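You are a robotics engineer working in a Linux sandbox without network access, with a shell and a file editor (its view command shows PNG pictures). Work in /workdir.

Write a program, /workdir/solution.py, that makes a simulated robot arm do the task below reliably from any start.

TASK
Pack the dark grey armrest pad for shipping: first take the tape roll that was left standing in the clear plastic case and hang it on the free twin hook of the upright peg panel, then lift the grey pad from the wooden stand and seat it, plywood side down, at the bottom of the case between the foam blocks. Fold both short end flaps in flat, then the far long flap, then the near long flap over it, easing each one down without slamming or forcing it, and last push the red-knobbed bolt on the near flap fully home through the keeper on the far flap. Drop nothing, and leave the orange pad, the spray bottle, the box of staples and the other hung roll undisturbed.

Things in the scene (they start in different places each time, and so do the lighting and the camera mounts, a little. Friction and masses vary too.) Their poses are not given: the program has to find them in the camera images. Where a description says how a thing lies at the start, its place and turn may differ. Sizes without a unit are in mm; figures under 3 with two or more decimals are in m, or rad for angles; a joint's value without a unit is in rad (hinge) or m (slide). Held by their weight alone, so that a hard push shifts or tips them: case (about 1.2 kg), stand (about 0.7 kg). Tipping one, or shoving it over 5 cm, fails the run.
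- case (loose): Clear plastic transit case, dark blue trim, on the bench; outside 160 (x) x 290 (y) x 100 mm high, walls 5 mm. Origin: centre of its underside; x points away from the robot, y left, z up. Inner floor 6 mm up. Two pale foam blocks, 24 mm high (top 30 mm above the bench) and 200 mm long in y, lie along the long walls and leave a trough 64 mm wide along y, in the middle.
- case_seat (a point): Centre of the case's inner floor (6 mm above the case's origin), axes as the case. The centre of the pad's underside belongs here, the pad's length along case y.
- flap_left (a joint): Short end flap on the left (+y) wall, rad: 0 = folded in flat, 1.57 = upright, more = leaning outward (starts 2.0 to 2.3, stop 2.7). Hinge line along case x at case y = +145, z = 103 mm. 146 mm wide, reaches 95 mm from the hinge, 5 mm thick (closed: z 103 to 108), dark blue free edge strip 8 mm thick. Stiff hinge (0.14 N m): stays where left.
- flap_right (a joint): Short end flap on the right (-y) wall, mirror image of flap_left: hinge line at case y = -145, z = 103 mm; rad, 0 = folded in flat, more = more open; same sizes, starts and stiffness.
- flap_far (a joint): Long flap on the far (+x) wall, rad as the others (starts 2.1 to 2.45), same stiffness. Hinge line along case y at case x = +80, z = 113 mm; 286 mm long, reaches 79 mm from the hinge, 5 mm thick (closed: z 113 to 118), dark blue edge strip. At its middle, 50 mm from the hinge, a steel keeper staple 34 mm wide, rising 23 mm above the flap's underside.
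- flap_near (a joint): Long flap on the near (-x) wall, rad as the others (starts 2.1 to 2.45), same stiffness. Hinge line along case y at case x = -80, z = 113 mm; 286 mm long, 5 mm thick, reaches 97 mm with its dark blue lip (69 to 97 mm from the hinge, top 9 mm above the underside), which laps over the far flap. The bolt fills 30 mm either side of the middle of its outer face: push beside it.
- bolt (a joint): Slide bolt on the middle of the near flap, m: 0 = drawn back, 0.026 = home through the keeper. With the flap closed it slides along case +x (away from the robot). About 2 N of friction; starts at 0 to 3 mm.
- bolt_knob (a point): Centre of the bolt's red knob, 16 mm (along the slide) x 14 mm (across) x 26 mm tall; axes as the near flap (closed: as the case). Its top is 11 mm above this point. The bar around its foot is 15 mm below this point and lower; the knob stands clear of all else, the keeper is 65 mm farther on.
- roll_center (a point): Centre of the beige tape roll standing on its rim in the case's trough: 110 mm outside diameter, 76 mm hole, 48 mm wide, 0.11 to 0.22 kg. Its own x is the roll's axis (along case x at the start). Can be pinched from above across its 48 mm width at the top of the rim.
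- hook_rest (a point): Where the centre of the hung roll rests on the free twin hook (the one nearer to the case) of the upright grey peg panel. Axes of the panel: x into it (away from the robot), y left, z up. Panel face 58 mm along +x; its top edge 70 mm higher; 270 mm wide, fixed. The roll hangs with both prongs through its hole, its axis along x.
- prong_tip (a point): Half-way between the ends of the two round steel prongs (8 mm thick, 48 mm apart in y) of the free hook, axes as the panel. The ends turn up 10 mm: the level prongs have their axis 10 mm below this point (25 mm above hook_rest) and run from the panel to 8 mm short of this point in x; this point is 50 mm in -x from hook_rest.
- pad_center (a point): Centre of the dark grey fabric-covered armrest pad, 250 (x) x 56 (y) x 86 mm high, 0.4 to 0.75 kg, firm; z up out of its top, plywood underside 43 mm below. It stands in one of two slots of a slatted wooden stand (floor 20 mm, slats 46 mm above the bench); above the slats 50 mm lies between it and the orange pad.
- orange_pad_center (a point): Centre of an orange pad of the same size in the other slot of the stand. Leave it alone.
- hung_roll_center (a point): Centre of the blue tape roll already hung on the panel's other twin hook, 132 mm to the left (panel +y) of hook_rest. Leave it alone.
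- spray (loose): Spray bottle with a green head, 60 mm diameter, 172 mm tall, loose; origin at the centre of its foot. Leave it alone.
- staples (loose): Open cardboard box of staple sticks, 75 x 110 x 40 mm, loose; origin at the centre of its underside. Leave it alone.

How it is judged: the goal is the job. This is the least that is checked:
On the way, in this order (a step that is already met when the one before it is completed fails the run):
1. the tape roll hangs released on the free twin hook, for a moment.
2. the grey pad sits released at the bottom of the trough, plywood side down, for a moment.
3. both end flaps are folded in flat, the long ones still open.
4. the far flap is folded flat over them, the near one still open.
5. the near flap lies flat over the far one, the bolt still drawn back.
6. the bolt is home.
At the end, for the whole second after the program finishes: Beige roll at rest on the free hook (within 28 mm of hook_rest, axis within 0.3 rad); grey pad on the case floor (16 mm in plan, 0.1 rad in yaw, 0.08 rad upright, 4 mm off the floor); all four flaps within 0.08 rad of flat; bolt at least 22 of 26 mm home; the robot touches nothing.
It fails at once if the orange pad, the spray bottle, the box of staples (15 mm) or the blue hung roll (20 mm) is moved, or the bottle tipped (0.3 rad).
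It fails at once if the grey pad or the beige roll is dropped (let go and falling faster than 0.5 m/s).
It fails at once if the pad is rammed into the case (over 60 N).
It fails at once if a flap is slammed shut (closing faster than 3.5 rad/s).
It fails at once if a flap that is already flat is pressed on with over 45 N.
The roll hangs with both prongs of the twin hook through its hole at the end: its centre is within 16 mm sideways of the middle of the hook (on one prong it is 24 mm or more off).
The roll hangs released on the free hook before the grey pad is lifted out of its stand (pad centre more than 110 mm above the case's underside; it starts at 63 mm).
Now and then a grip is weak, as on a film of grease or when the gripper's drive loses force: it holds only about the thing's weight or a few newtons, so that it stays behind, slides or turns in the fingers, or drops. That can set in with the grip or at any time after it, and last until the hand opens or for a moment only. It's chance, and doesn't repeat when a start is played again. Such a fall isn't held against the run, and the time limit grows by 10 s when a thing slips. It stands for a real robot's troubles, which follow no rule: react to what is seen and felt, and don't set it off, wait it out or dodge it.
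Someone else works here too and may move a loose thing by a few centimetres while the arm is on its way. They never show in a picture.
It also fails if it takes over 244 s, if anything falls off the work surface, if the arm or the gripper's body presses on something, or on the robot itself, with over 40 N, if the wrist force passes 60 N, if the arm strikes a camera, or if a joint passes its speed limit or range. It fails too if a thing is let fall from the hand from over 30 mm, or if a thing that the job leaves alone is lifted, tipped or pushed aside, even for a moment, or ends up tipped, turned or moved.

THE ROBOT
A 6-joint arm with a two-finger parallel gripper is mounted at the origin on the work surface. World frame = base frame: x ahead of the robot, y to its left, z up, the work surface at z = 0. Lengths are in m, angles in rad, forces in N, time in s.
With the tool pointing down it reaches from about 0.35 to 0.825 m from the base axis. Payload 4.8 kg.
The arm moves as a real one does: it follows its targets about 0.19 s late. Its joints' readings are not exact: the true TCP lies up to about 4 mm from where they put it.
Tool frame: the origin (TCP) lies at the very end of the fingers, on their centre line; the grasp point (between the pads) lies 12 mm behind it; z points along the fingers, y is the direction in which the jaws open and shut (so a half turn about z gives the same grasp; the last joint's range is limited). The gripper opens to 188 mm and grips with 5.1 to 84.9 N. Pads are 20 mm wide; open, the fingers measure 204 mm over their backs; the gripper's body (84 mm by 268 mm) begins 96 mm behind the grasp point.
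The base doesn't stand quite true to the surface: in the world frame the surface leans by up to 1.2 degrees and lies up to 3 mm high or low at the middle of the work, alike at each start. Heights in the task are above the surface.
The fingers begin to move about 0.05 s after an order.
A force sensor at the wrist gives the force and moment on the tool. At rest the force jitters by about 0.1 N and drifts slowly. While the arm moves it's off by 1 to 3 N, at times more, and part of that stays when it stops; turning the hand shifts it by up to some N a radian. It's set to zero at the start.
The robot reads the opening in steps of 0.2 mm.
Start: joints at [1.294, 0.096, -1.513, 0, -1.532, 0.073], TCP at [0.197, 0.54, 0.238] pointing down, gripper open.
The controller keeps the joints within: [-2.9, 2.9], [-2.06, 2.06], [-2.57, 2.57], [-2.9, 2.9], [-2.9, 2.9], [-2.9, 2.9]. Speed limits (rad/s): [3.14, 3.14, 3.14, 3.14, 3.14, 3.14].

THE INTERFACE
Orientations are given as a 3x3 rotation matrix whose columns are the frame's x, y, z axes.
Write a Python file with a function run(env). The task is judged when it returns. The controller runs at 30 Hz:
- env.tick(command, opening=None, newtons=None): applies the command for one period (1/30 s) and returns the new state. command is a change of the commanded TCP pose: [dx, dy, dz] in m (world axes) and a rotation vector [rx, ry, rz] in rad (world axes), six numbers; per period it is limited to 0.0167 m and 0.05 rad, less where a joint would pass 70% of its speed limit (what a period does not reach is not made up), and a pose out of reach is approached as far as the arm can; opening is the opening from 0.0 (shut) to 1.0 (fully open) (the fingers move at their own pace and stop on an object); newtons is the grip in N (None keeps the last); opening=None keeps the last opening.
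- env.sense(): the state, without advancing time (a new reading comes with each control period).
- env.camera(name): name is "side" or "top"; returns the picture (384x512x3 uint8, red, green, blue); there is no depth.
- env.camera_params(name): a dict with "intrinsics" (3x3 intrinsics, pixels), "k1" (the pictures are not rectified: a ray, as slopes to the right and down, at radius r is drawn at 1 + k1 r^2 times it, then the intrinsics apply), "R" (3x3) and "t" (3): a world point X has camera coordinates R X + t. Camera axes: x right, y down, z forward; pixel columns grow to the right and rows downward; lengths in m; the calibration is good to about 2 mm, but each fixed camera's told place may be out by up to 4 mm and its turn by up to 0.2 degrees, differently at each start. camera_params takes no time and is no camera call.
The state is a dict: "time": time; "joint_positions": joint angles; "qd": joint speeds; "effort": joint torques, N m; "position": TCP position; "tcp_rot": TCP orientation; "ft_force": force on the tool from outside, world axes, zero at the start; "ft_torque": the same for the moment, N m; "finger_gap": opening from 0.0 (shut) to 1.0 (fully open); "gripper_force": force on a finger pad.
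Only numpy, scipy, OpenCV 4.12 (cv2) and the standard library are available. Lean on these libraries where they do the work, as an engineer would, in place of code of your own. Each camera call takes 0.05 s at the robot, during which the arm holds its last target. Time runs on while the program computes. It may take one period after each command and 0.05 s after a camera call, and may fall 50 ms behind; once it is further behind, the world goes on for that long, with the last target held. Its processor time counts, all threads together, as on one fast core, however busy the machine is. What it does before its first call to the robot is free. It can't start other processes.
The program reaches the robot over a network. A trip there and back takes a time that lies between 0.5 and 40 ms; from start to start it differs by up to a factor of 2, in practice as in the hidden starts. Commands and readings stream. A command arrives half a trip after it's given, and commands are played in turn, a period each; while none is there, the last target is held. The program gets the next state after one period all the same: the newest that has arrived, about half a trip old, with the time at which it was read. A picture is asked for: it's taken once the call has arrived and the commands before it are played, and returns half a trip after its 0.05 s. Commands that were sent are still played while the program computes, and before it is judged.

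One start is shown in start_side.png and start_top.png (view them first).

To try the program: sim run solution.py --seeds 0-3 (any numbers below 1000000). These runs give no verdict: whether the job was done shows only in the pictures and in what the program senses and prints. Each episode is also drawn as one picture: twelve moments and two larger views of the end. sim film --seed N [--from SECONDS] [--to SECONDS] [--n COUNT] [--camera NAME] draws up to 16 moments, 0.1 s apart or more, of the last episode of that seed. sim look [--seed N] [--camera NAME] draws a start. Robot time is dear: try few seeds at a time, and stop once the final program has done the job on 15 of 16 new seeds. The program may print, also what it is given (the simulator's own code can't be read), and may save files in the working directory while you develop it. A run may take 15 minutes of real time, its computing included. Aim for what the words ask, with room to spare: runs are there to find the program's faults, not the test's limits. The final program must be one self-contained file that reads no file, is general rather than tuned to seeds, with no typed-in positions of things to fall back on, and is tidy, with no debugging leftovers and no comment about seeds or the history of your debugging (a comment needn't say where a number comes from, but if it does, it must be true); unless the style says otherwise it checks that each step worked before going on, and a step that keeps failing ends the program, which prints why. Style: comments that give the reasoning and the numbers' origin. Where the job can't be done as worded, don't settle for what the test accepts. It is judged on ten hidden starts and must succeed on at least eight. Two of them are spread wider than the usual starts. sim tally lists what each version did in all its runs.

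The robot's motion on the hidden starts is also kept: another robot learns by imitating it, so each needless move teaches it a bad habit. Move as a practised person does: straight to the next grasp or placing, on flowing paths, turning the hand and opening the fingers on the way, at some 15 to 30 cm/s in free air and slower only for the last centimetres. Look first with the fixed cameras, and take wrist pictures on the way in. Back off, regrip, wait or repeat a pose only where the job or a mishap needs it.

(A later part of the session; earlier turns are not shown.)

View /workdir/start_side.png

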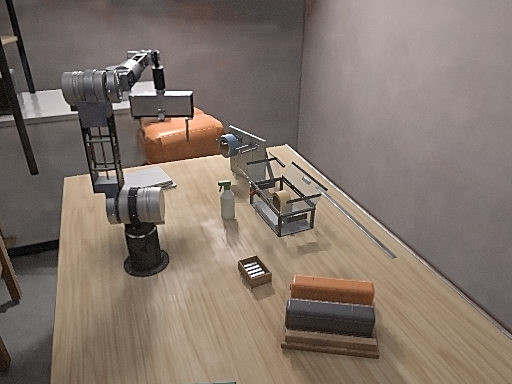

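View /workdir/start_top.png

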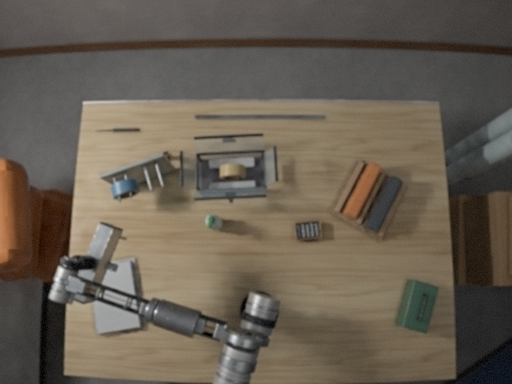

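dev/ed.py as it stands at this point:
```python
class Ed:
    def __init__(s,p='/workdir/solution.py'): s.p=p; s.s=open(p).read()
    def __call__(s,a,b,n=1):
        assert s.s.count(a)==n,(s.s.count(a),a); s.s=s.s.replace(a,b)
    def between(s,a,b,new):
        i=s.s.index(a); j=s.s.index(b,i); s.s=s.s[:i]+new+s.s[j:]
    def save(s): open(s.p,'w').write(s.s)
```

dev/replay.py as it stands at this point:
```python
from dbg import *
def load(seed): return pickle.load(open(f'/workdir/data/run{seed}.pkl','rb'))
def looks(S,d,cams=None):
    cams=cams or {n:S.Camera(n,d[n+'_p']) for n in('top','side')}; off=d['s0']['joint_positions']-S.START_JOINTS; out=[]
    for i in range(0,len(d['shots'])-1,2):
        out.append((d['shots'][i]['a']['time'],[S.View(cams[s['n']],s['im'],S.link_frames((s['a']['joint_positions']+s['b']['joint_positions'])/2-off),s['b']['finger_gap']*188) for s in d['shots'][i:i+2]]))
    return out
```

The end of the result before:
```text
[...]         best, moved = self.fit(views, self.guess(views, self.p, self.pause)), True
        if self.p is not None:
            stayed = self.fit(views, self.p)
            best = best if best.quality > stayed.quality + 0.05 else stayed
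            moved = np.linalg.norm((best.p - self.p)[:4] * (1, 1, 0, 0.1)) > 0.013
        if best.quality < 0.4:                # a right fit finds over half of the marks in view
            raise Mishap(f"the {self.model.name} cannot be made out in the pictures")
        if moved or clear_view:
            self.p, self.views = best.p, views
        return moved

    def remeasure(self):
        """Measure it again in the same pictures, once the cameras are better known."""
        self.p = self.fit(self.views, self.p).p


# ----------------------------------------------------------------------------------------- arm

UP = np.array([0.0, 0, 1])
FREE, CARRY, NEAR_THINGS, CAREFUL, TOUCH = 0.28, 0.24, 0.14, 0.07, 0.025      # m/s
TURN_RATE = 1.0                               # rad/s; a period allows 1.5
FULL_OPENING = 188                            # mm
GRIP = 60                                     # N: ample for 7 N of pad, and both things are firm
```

```bash
cd /workdir/dev; python3 - <<'E'
from ed import Ed
e=Ed()
e('''they are corrected on the gripper's housing whenever the hand has to stand still anyway.
''','''they are corrected on the gripper's housing: at the start, and while the fingers close on the roll.
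''')
e('''Every contact is ended by force.
''','''Every placing and push is ended by force.

Checking. Where the force is met tells whether a step worked. A slip, a bump or a failed check
raises Mishap, and the step is tried again from what is then seen or felt. If it keeps failing, or
a thing has fallen where it cannot be taken, the program stops and prints why.
''')
e("        if best.quality < 0.4:                # a right fit finds over half of the marks in view","        if best.quality < 0.35:               # a right fit finds half of the marks in view, or more")
e("It scores 2 to 3.5 in plain view and an empty hook under 0.7.","It scores about 2 to 3.6 in view, an empty hook under 0.7.")
e.save()
E
cd ..; sim run solution.py --seeds 1000-1003
```

```text
seed 1000: ran (49.15 s)
  peaks (forces smoothed over 0.04 s; joint_speed as a share of its limit): {'wrist_N': 16.38, 'joint_speed': 0.28}
  printed:
    Packed in 47.8 s.
seed 1001: ran (49.75 s)
  peaks (forces smoothed over 0.04 s; joint_speed as a share of its limit): {'wrist_N': 17.19, 'joint_speed': 0.28}
  printed:
    Packed in 48.4 s.
seed 1002: ran (50.37 s)
  peaks (forces smoothed over 0.04 s; joint_speed as a share of its limit): {'wrist_N': 16.86, 'joint_speed': 0.28}
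  printed:
    Packed in 49.0 s.
seed 1003: ran (48.18 s)
  peaks (forces smoothed over 0.04 s; joint_speed as a share of its limit): {'wrist_N': 16.5, 'joint_speed': 0.3}
  printed:
    Packed in 46.9 s.
seed 1000 drawn, picture: /workdir/pics/film_226_1000.png
seed 1001 drawn, picture: /workdir/pics/film_226_1001.png
seed 1002 drawn, picture: /workdir/pics/film_226_1002.png
seed 1003 drawn, picture: /workdir/pics/film_226_1003.png
4 run
```

View /workdir/pics/film_226_1000.png

```bash
cd /workdir; cat > dev/ends.py <<'E'
import sys,glob,cv2,numpy as np
ims=[]
for s in sys.argv[1:]:
    f=max(glob.glob(f'/workdir/pics/film_*_{s}.png'),key=lambda p:int(p.split('_')[1])); im=cv2.imread(f)[675:]
    a=cv2.resize(im[130:290,130:450],None,fx=2,fy=2,interpolation=cv2.INTER_CUBIC); b=cv2.resize(im[130:290+50,800:1060],(396,320),interpolation=cv2.INTER_CUBIC)
    ims.append(np.hstack([a,b])); cv2.putText(ims[-1],s,(5,18),0,.6,(0,255,255),2)
while len(ims)%2: ims.append(0*ims[0])
cv2.imwrite('/tmp/ends.png',np.vstack([np.hstack(ims[i:i+2]) for i in range(0,len(ims),2)]))
E
python3 dev/ends.py 1000 1001 1002 1003
```

View /tmp/ends.png

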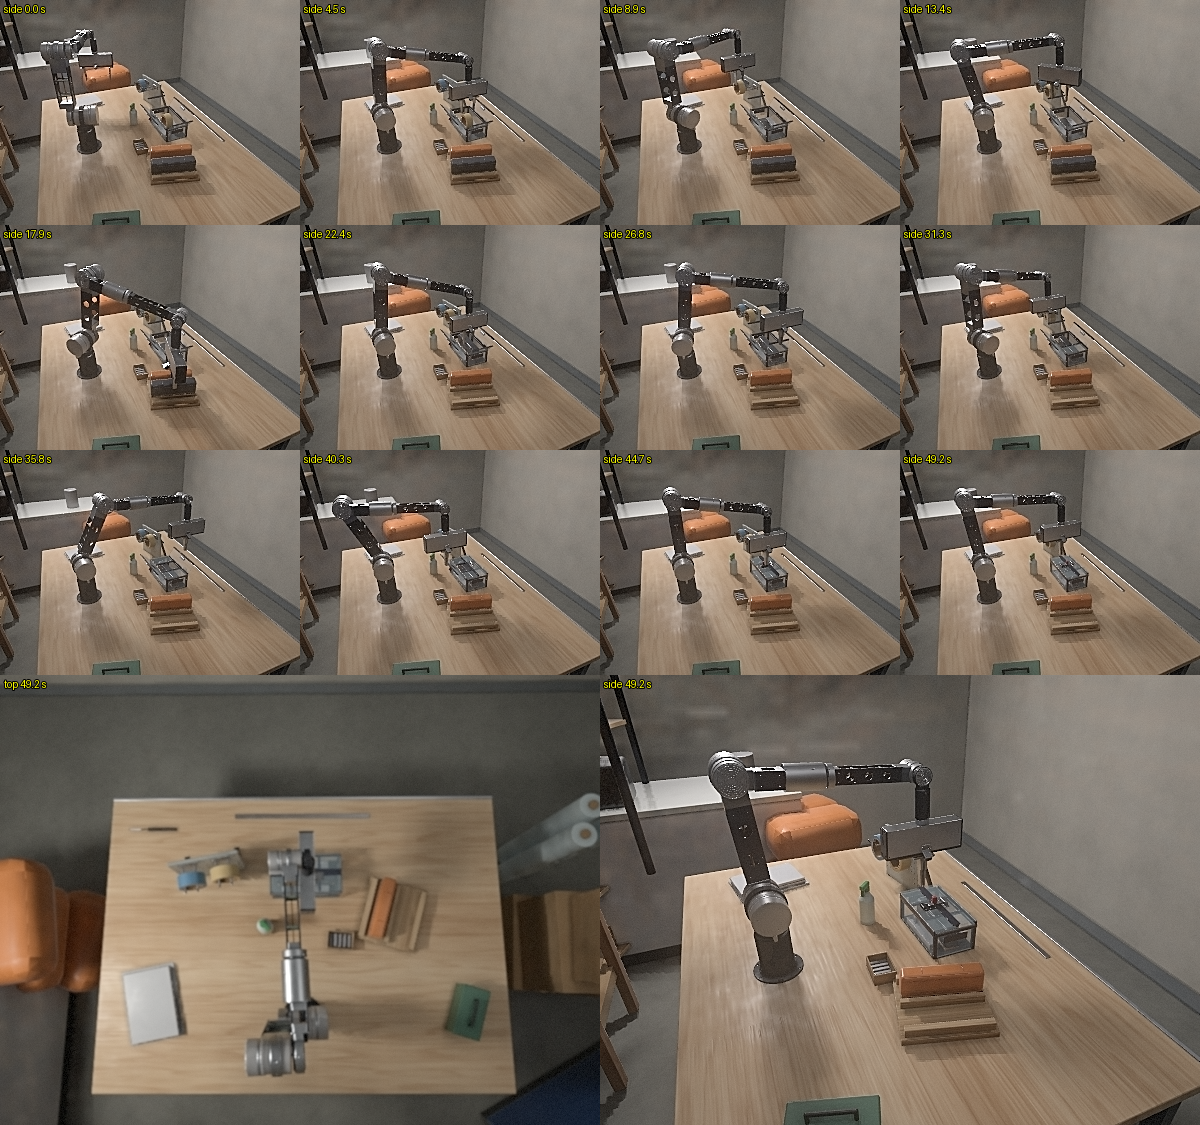

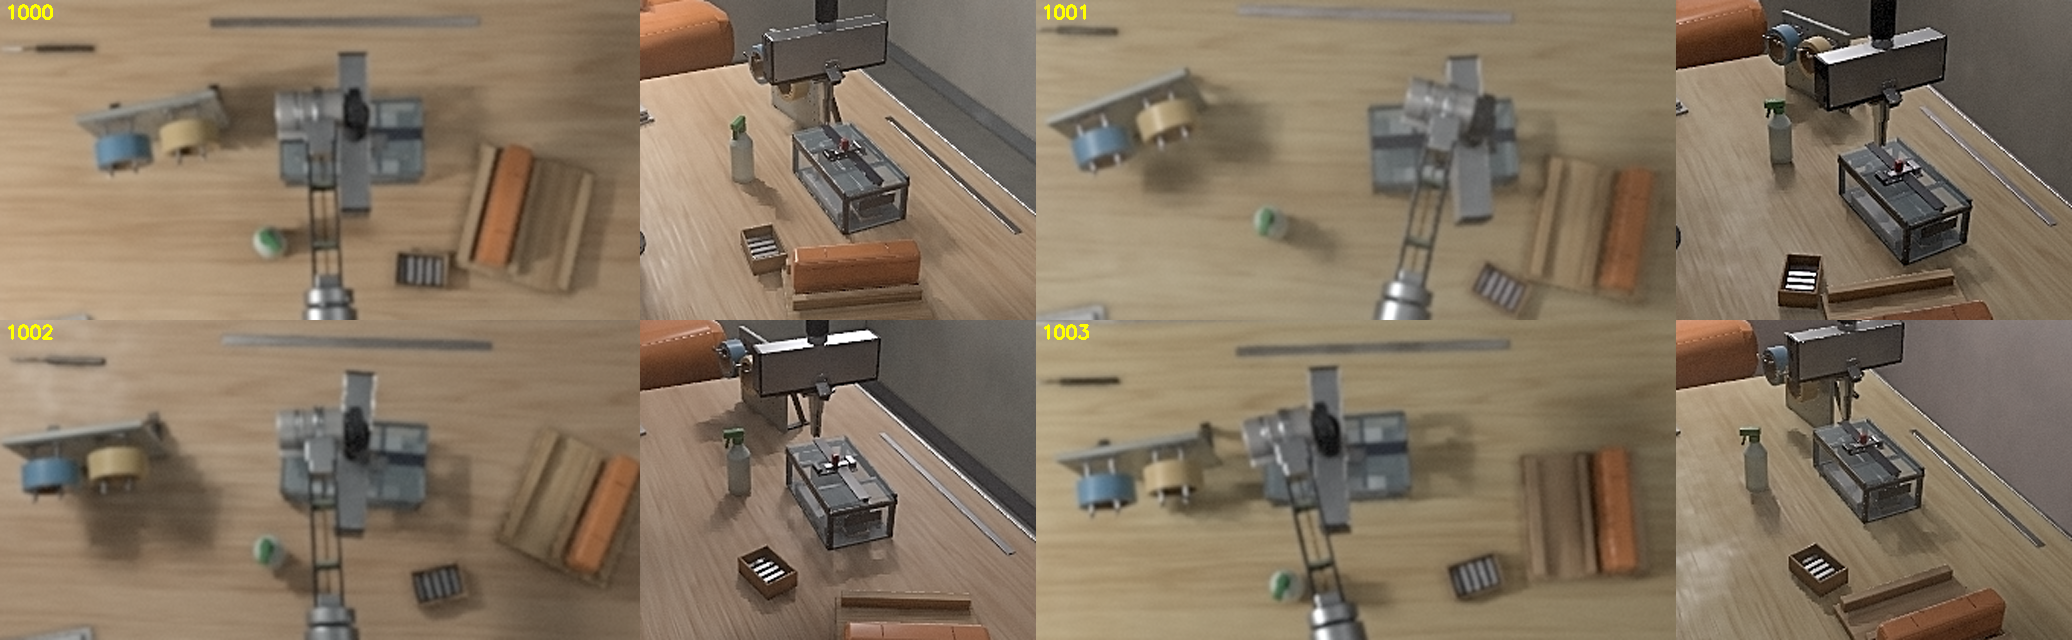

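```bash
cd /workdir; sim run solution.py --seeds 1004-1009 | grep -v drawn; python3 dev/ends.py 1004 1005 1006 1007 1008 1009; cd dev; python3 - <<'E'
from replay import *
o=[]
for s in [2,21,30,31,32,33,35,36,37,122,131,140,141,256,278]:
    d=load(s); t0=[e[0] for e in d['ev'] if e[1]=='>shoot_bolt'][0]; L=[l for l in d['log'] if l['time']>t0+1.2]
    F=np.array([l['ft_force'][0] for l in L]); M=np.array([l['ft_torque'][1] for l in L]); P=np.array([l['position'] for l in L]); k=np.argmax(F<-4.5); i=k
    while M[i-1]>0.25: i-=1
    o.append(np.linalg.norm(P[k]-(P[i]+P[i-1])/2)*1e3)
print('felt bolt travel',np.round(o,1))
E
```

View /tmp/ends.png

```text
seed 1004: ran (48.99 s)
  peaks (forces smoothed over 0.04 s; joint_speed as a share of its limit): {'wrist_N': 15.78, 'joint_speed': 0.27}
  printed:
    Packed in 47.7 s.
seed 1005: ran (48.33 s)
  peaks (forces smoothed over 0.04 s; joint_speed as a share of its limit): {'wrist_N': 15.56, 'joint_speed': 0.28}
  printed:
    Packed in 47.0 s.
seed 1006: ran (50.73 s)
  peaks (forces smoothed over 0.04 s; joint_speed as a share of its limit): {'wrist_N': 16.61, 'joint_speed': 0.28}
  printed:
    Packed in 49.4 s.
seed 1007: ran (48.37 s)
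  peaks (forces smoothed over 0.04 s; joint_speed as a share of its limit): {'wrist_N': 14.45, 'joint_speed': 0.24}
  printed:
    Packed in 47.0 s.
seed 1008: ran (47.3 s)
  peaks (forces smoothed over 0.04 s; joint_speed as a share of its limit): {'wrist_N': 15.21, 'joint_speed': 0.27}
  printed:
    Packed in 46.0 s.
seed 1009: ran (55.28 s)
  peaks (forces smoothed over 0.04 s; joint_speed as a share of its limit): {'wrist_N': 14.85, 'joint_speed': 0.32}
  printed:
    6.4 s: the grip is weak (14 N), taking it anew
    Packed in 54.0 s.
6 run
felt bolt travel [24.  24.8 23.8 25.6 23.5 24.4 24.9 26.  25.7 24.6 24.  25.9 26.1 25.  23.8]
```

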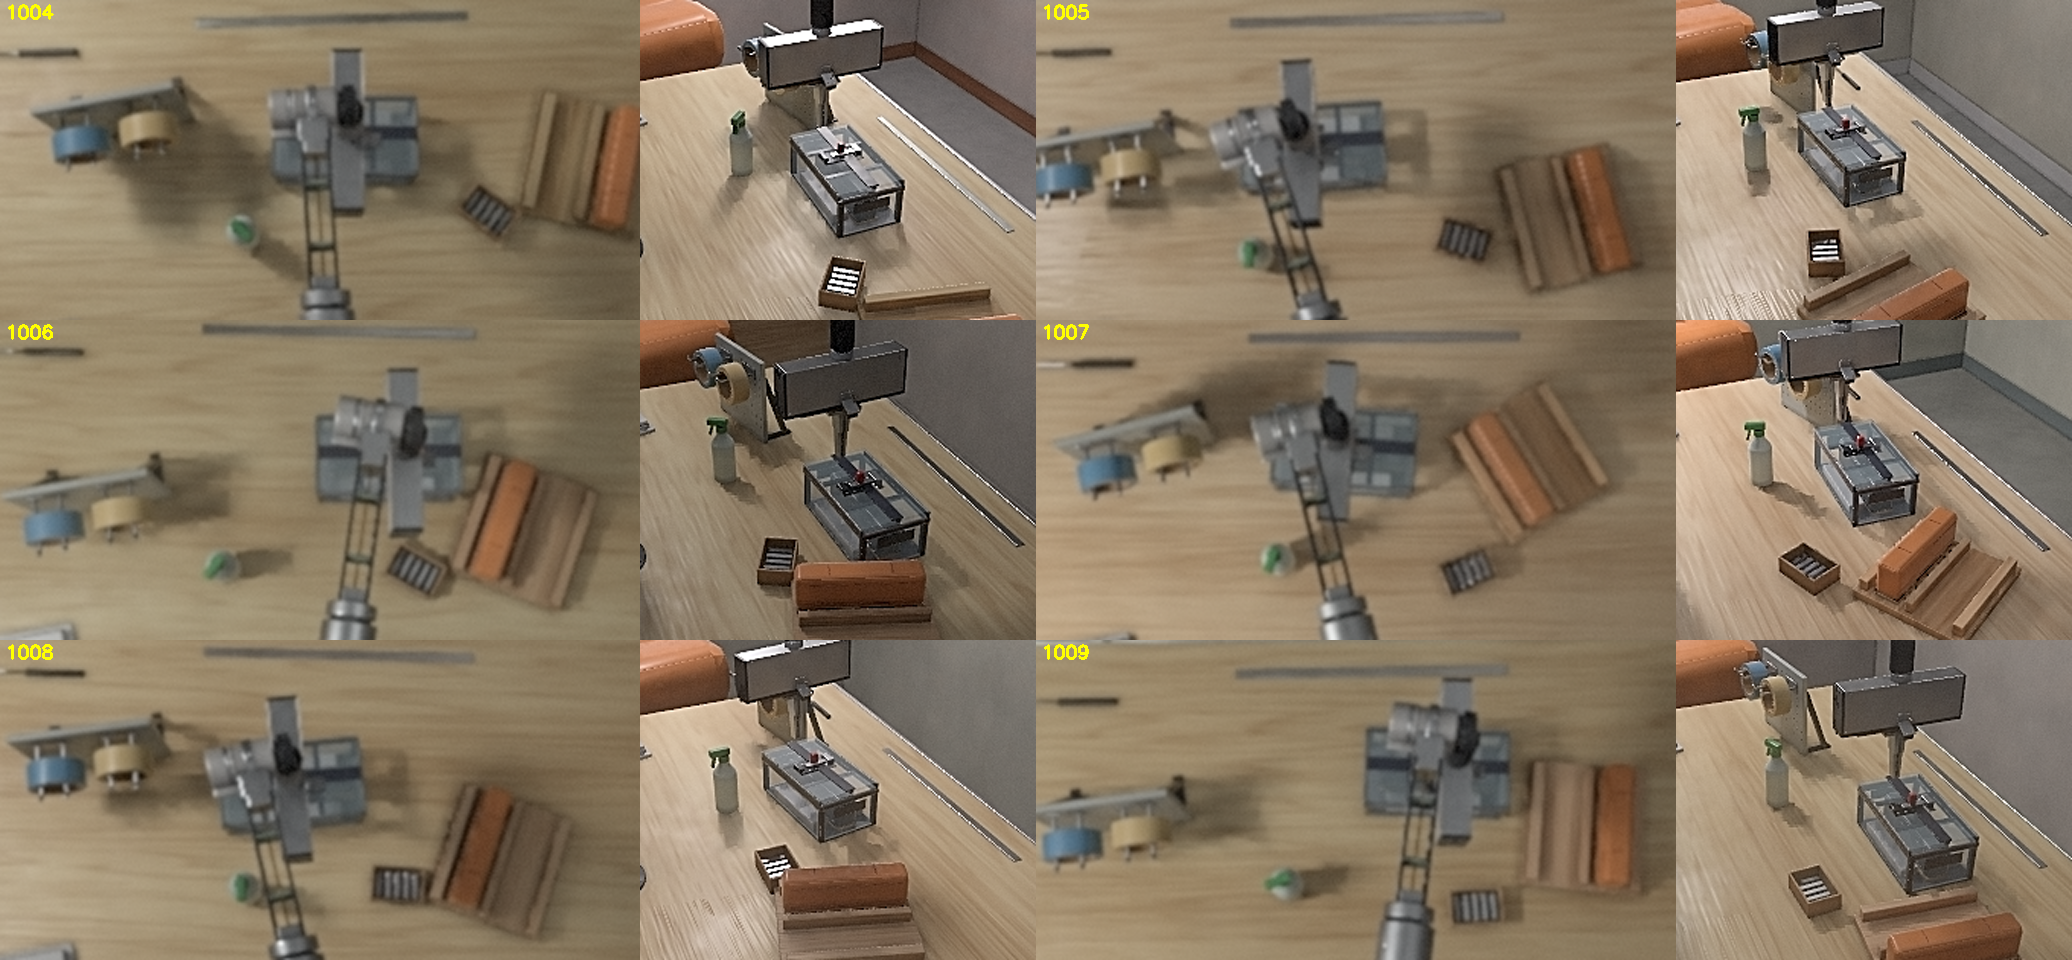

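```bash
cd /workdir; sim run solution.py --seeds 1010-1015 | grep -v drawn; python3 dev/ends.py 1010 1011 1012 1013 1014 1015; sim tally | tail -25; grep -n -i "seed\|debug\|open(\"\|pickle" solution.py; wc -l solution.py
```

View /tmp/ends.png

```text
seed 1010: ran (47.68 s)
  peaks (forces smoothed over 0.04 s; joint_speed as a share of its limit): {'wrist_N': 17.42, 'joint_speed': 0.29}
  printed:
    Packed in 46.4 s.
seed 1011: ran (49.09 s)
  peaks (forces smoothed over 0.04 s; joint_speed as a share of its limit): {'wrist_N': 16.78, 'joint_speed': 0.29}
  printed:
    Packed in 47.8 s.
seed 1012: ran (49.02 s)
  peaks (forces smoothed over 0.04 s; joint_speed as a share of its limit): {'wrist_N': 14.27, 'joint_speed': 0.3}
  printed:
    Packed in 47.7 s.
seed 1013: ran (48.25 s)
  peaks (forces smoothed over 0.04 s; joint_speed as a share of its limit): {'wrist_N': 15.3, 'joint_speed': 0.31}
  printed:
    Packed in 46.9 s.
seed 1014: ran (50.41 s)
  peaks (forces smoothed over 0.04 s; joint_speed as a share of its limit): {'wrist_N': 17.13, 'joint_speed': 0.27}
  printed:
    Packed in 49.1 s.
seed 1015: ran (49.38 s)
  peaks (forces smoothed over 0.04 s; joint_speed as a share of its limit): {'wrist_N': 17.23, 'joint_speed': 0.24}
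  printed:
    Packed in 48.1 s.
6 run
versions 1-5: 33 runs
version 6, dev/rec.py: 8 runs, on seeds 0-2,5-6,15,17,21; peak wrist force 54 N, highest fall 0 mm, largest shift of a thing to be left alone 0 mm
version 7, dev/drop.py: 12 runs, on seeds 100-111; peak wrist force 0 N, highest fall 0 mm, largest shift of a thing to be left alone 0 mm
version 8, dev/drop.py: 24 runs, on seeds 100-123; peak wrist force 16 N, highest fall 180 mm, largest shift of a thing to be left alone 8 mm
version 9, dev/rec.py: 11 runs, on seeds 2,30-37; peak wrist force 31 N, highest fall 0 mm, largest shift of a thing to be left alone 0 mm
version 10, dev/drop.py: 29 runs, on seeds 100,102,104-105,107-110,112-113,120,124-130,135-137; peak wrist force 45 N, highest fall 196 mm, largest shift of a thing to be left alone 9 mm
version 11, dev/foam.py: 2 runs, on seeds 131-132; peak wrist force 20 N, highest fall 4 mm, largest shift of a thing to be left alone 0 mm
version 12, dev/foam.py: 3 runs, on seeds 131,133-134; peak wrist force 16 N, highest fall 4 mm, largest shift of a thing to be left alone 0 mm
version 13, dev/foam.py: 2 runs, on seeds 131,133; peak wrist force 14 N, highest fall 0 mm, largest shift of a thing to be left alone 0 mm
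version 14, dev/moved.py: 2 runs, on seeds 140-141; peak wrist force 39 N, highest fall 0 mm, largest shift of a thing to be left alone 0 mm
version 15, dev/grab.py: 90 runs, on seeds 200-289; peak wrist force 0 N, highest fall 0 mm, largest shift of a thing to be left alone 0 mm
version 16, dev/rec.py: 6 runs, on seeds 21,122,131,140,256,278; peak wrist force 17 N, highest fall 0 mm, largest shift of a thing to be left alone 0 mm
version 17, solution.py as it stands: 16 runs, on seeds 1000-1015; peak wrist force 17 N, highest fall 0 mm, largest shift of a thing to be left alone 0 mm
1463 solution.py
```

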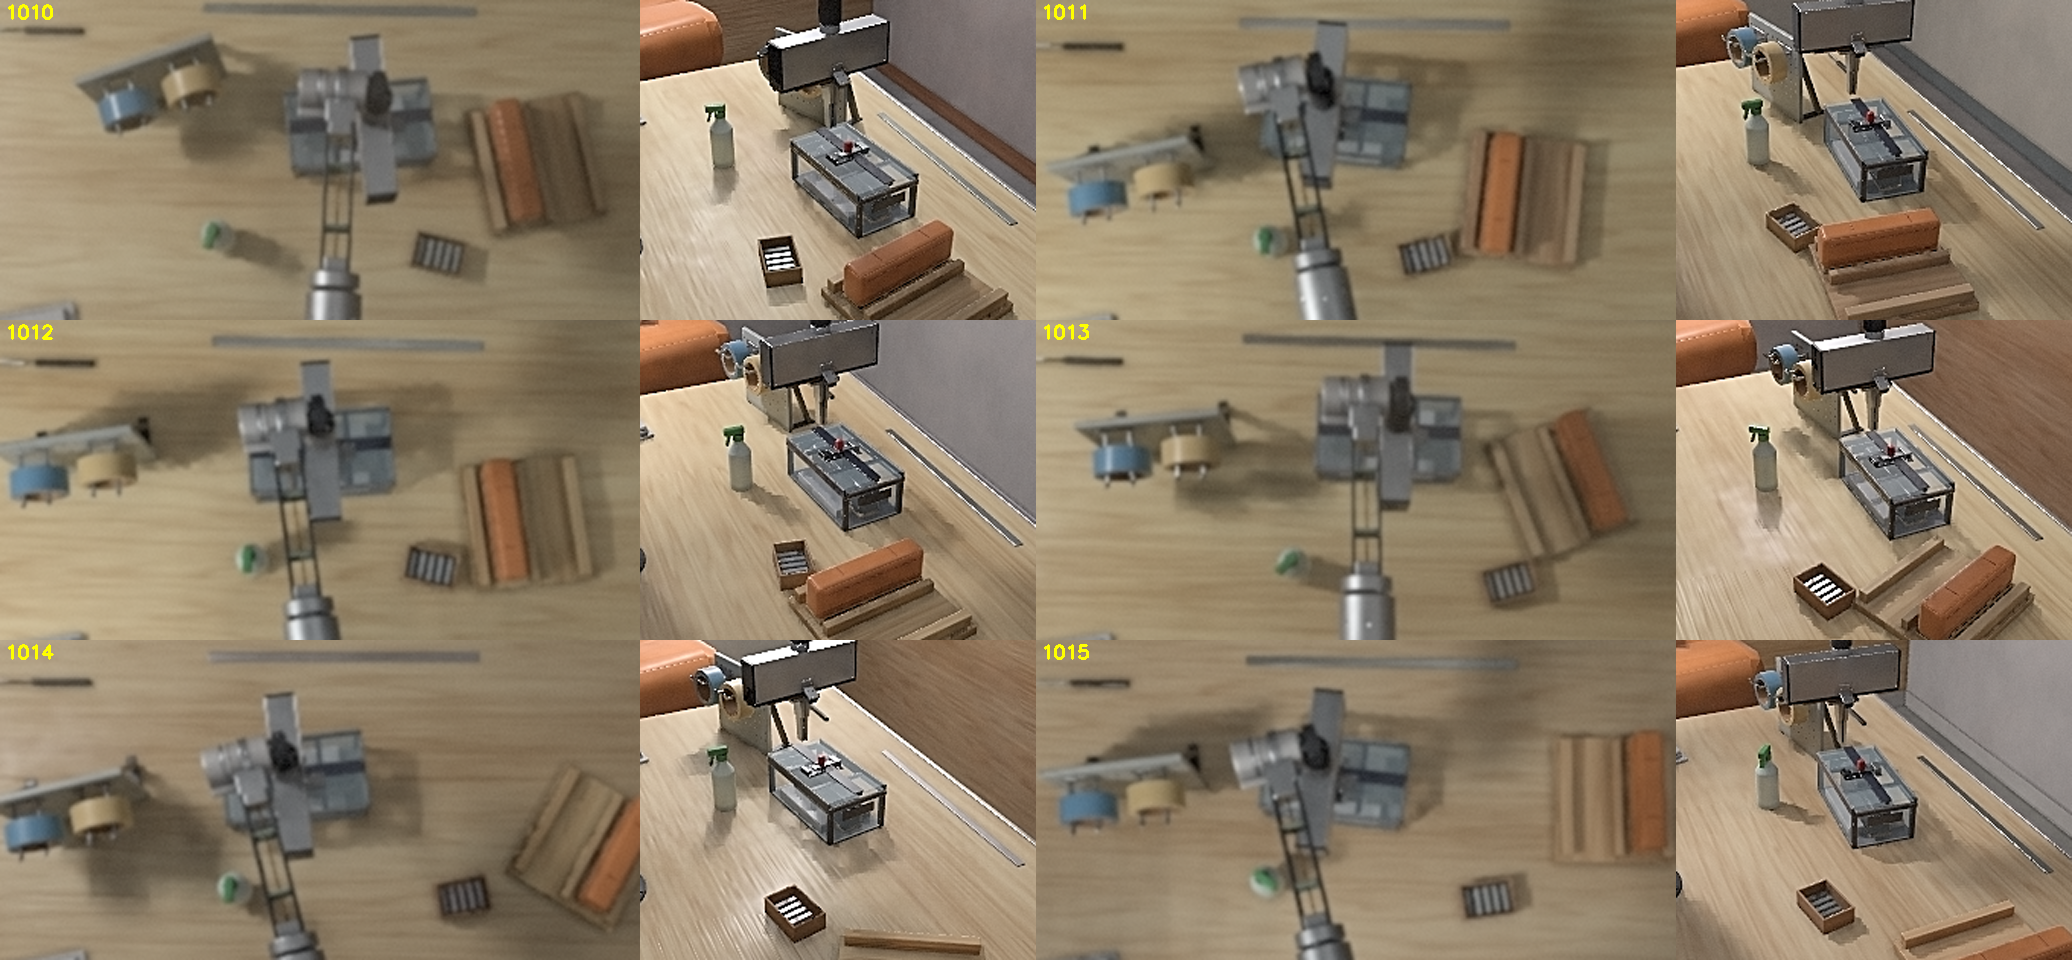

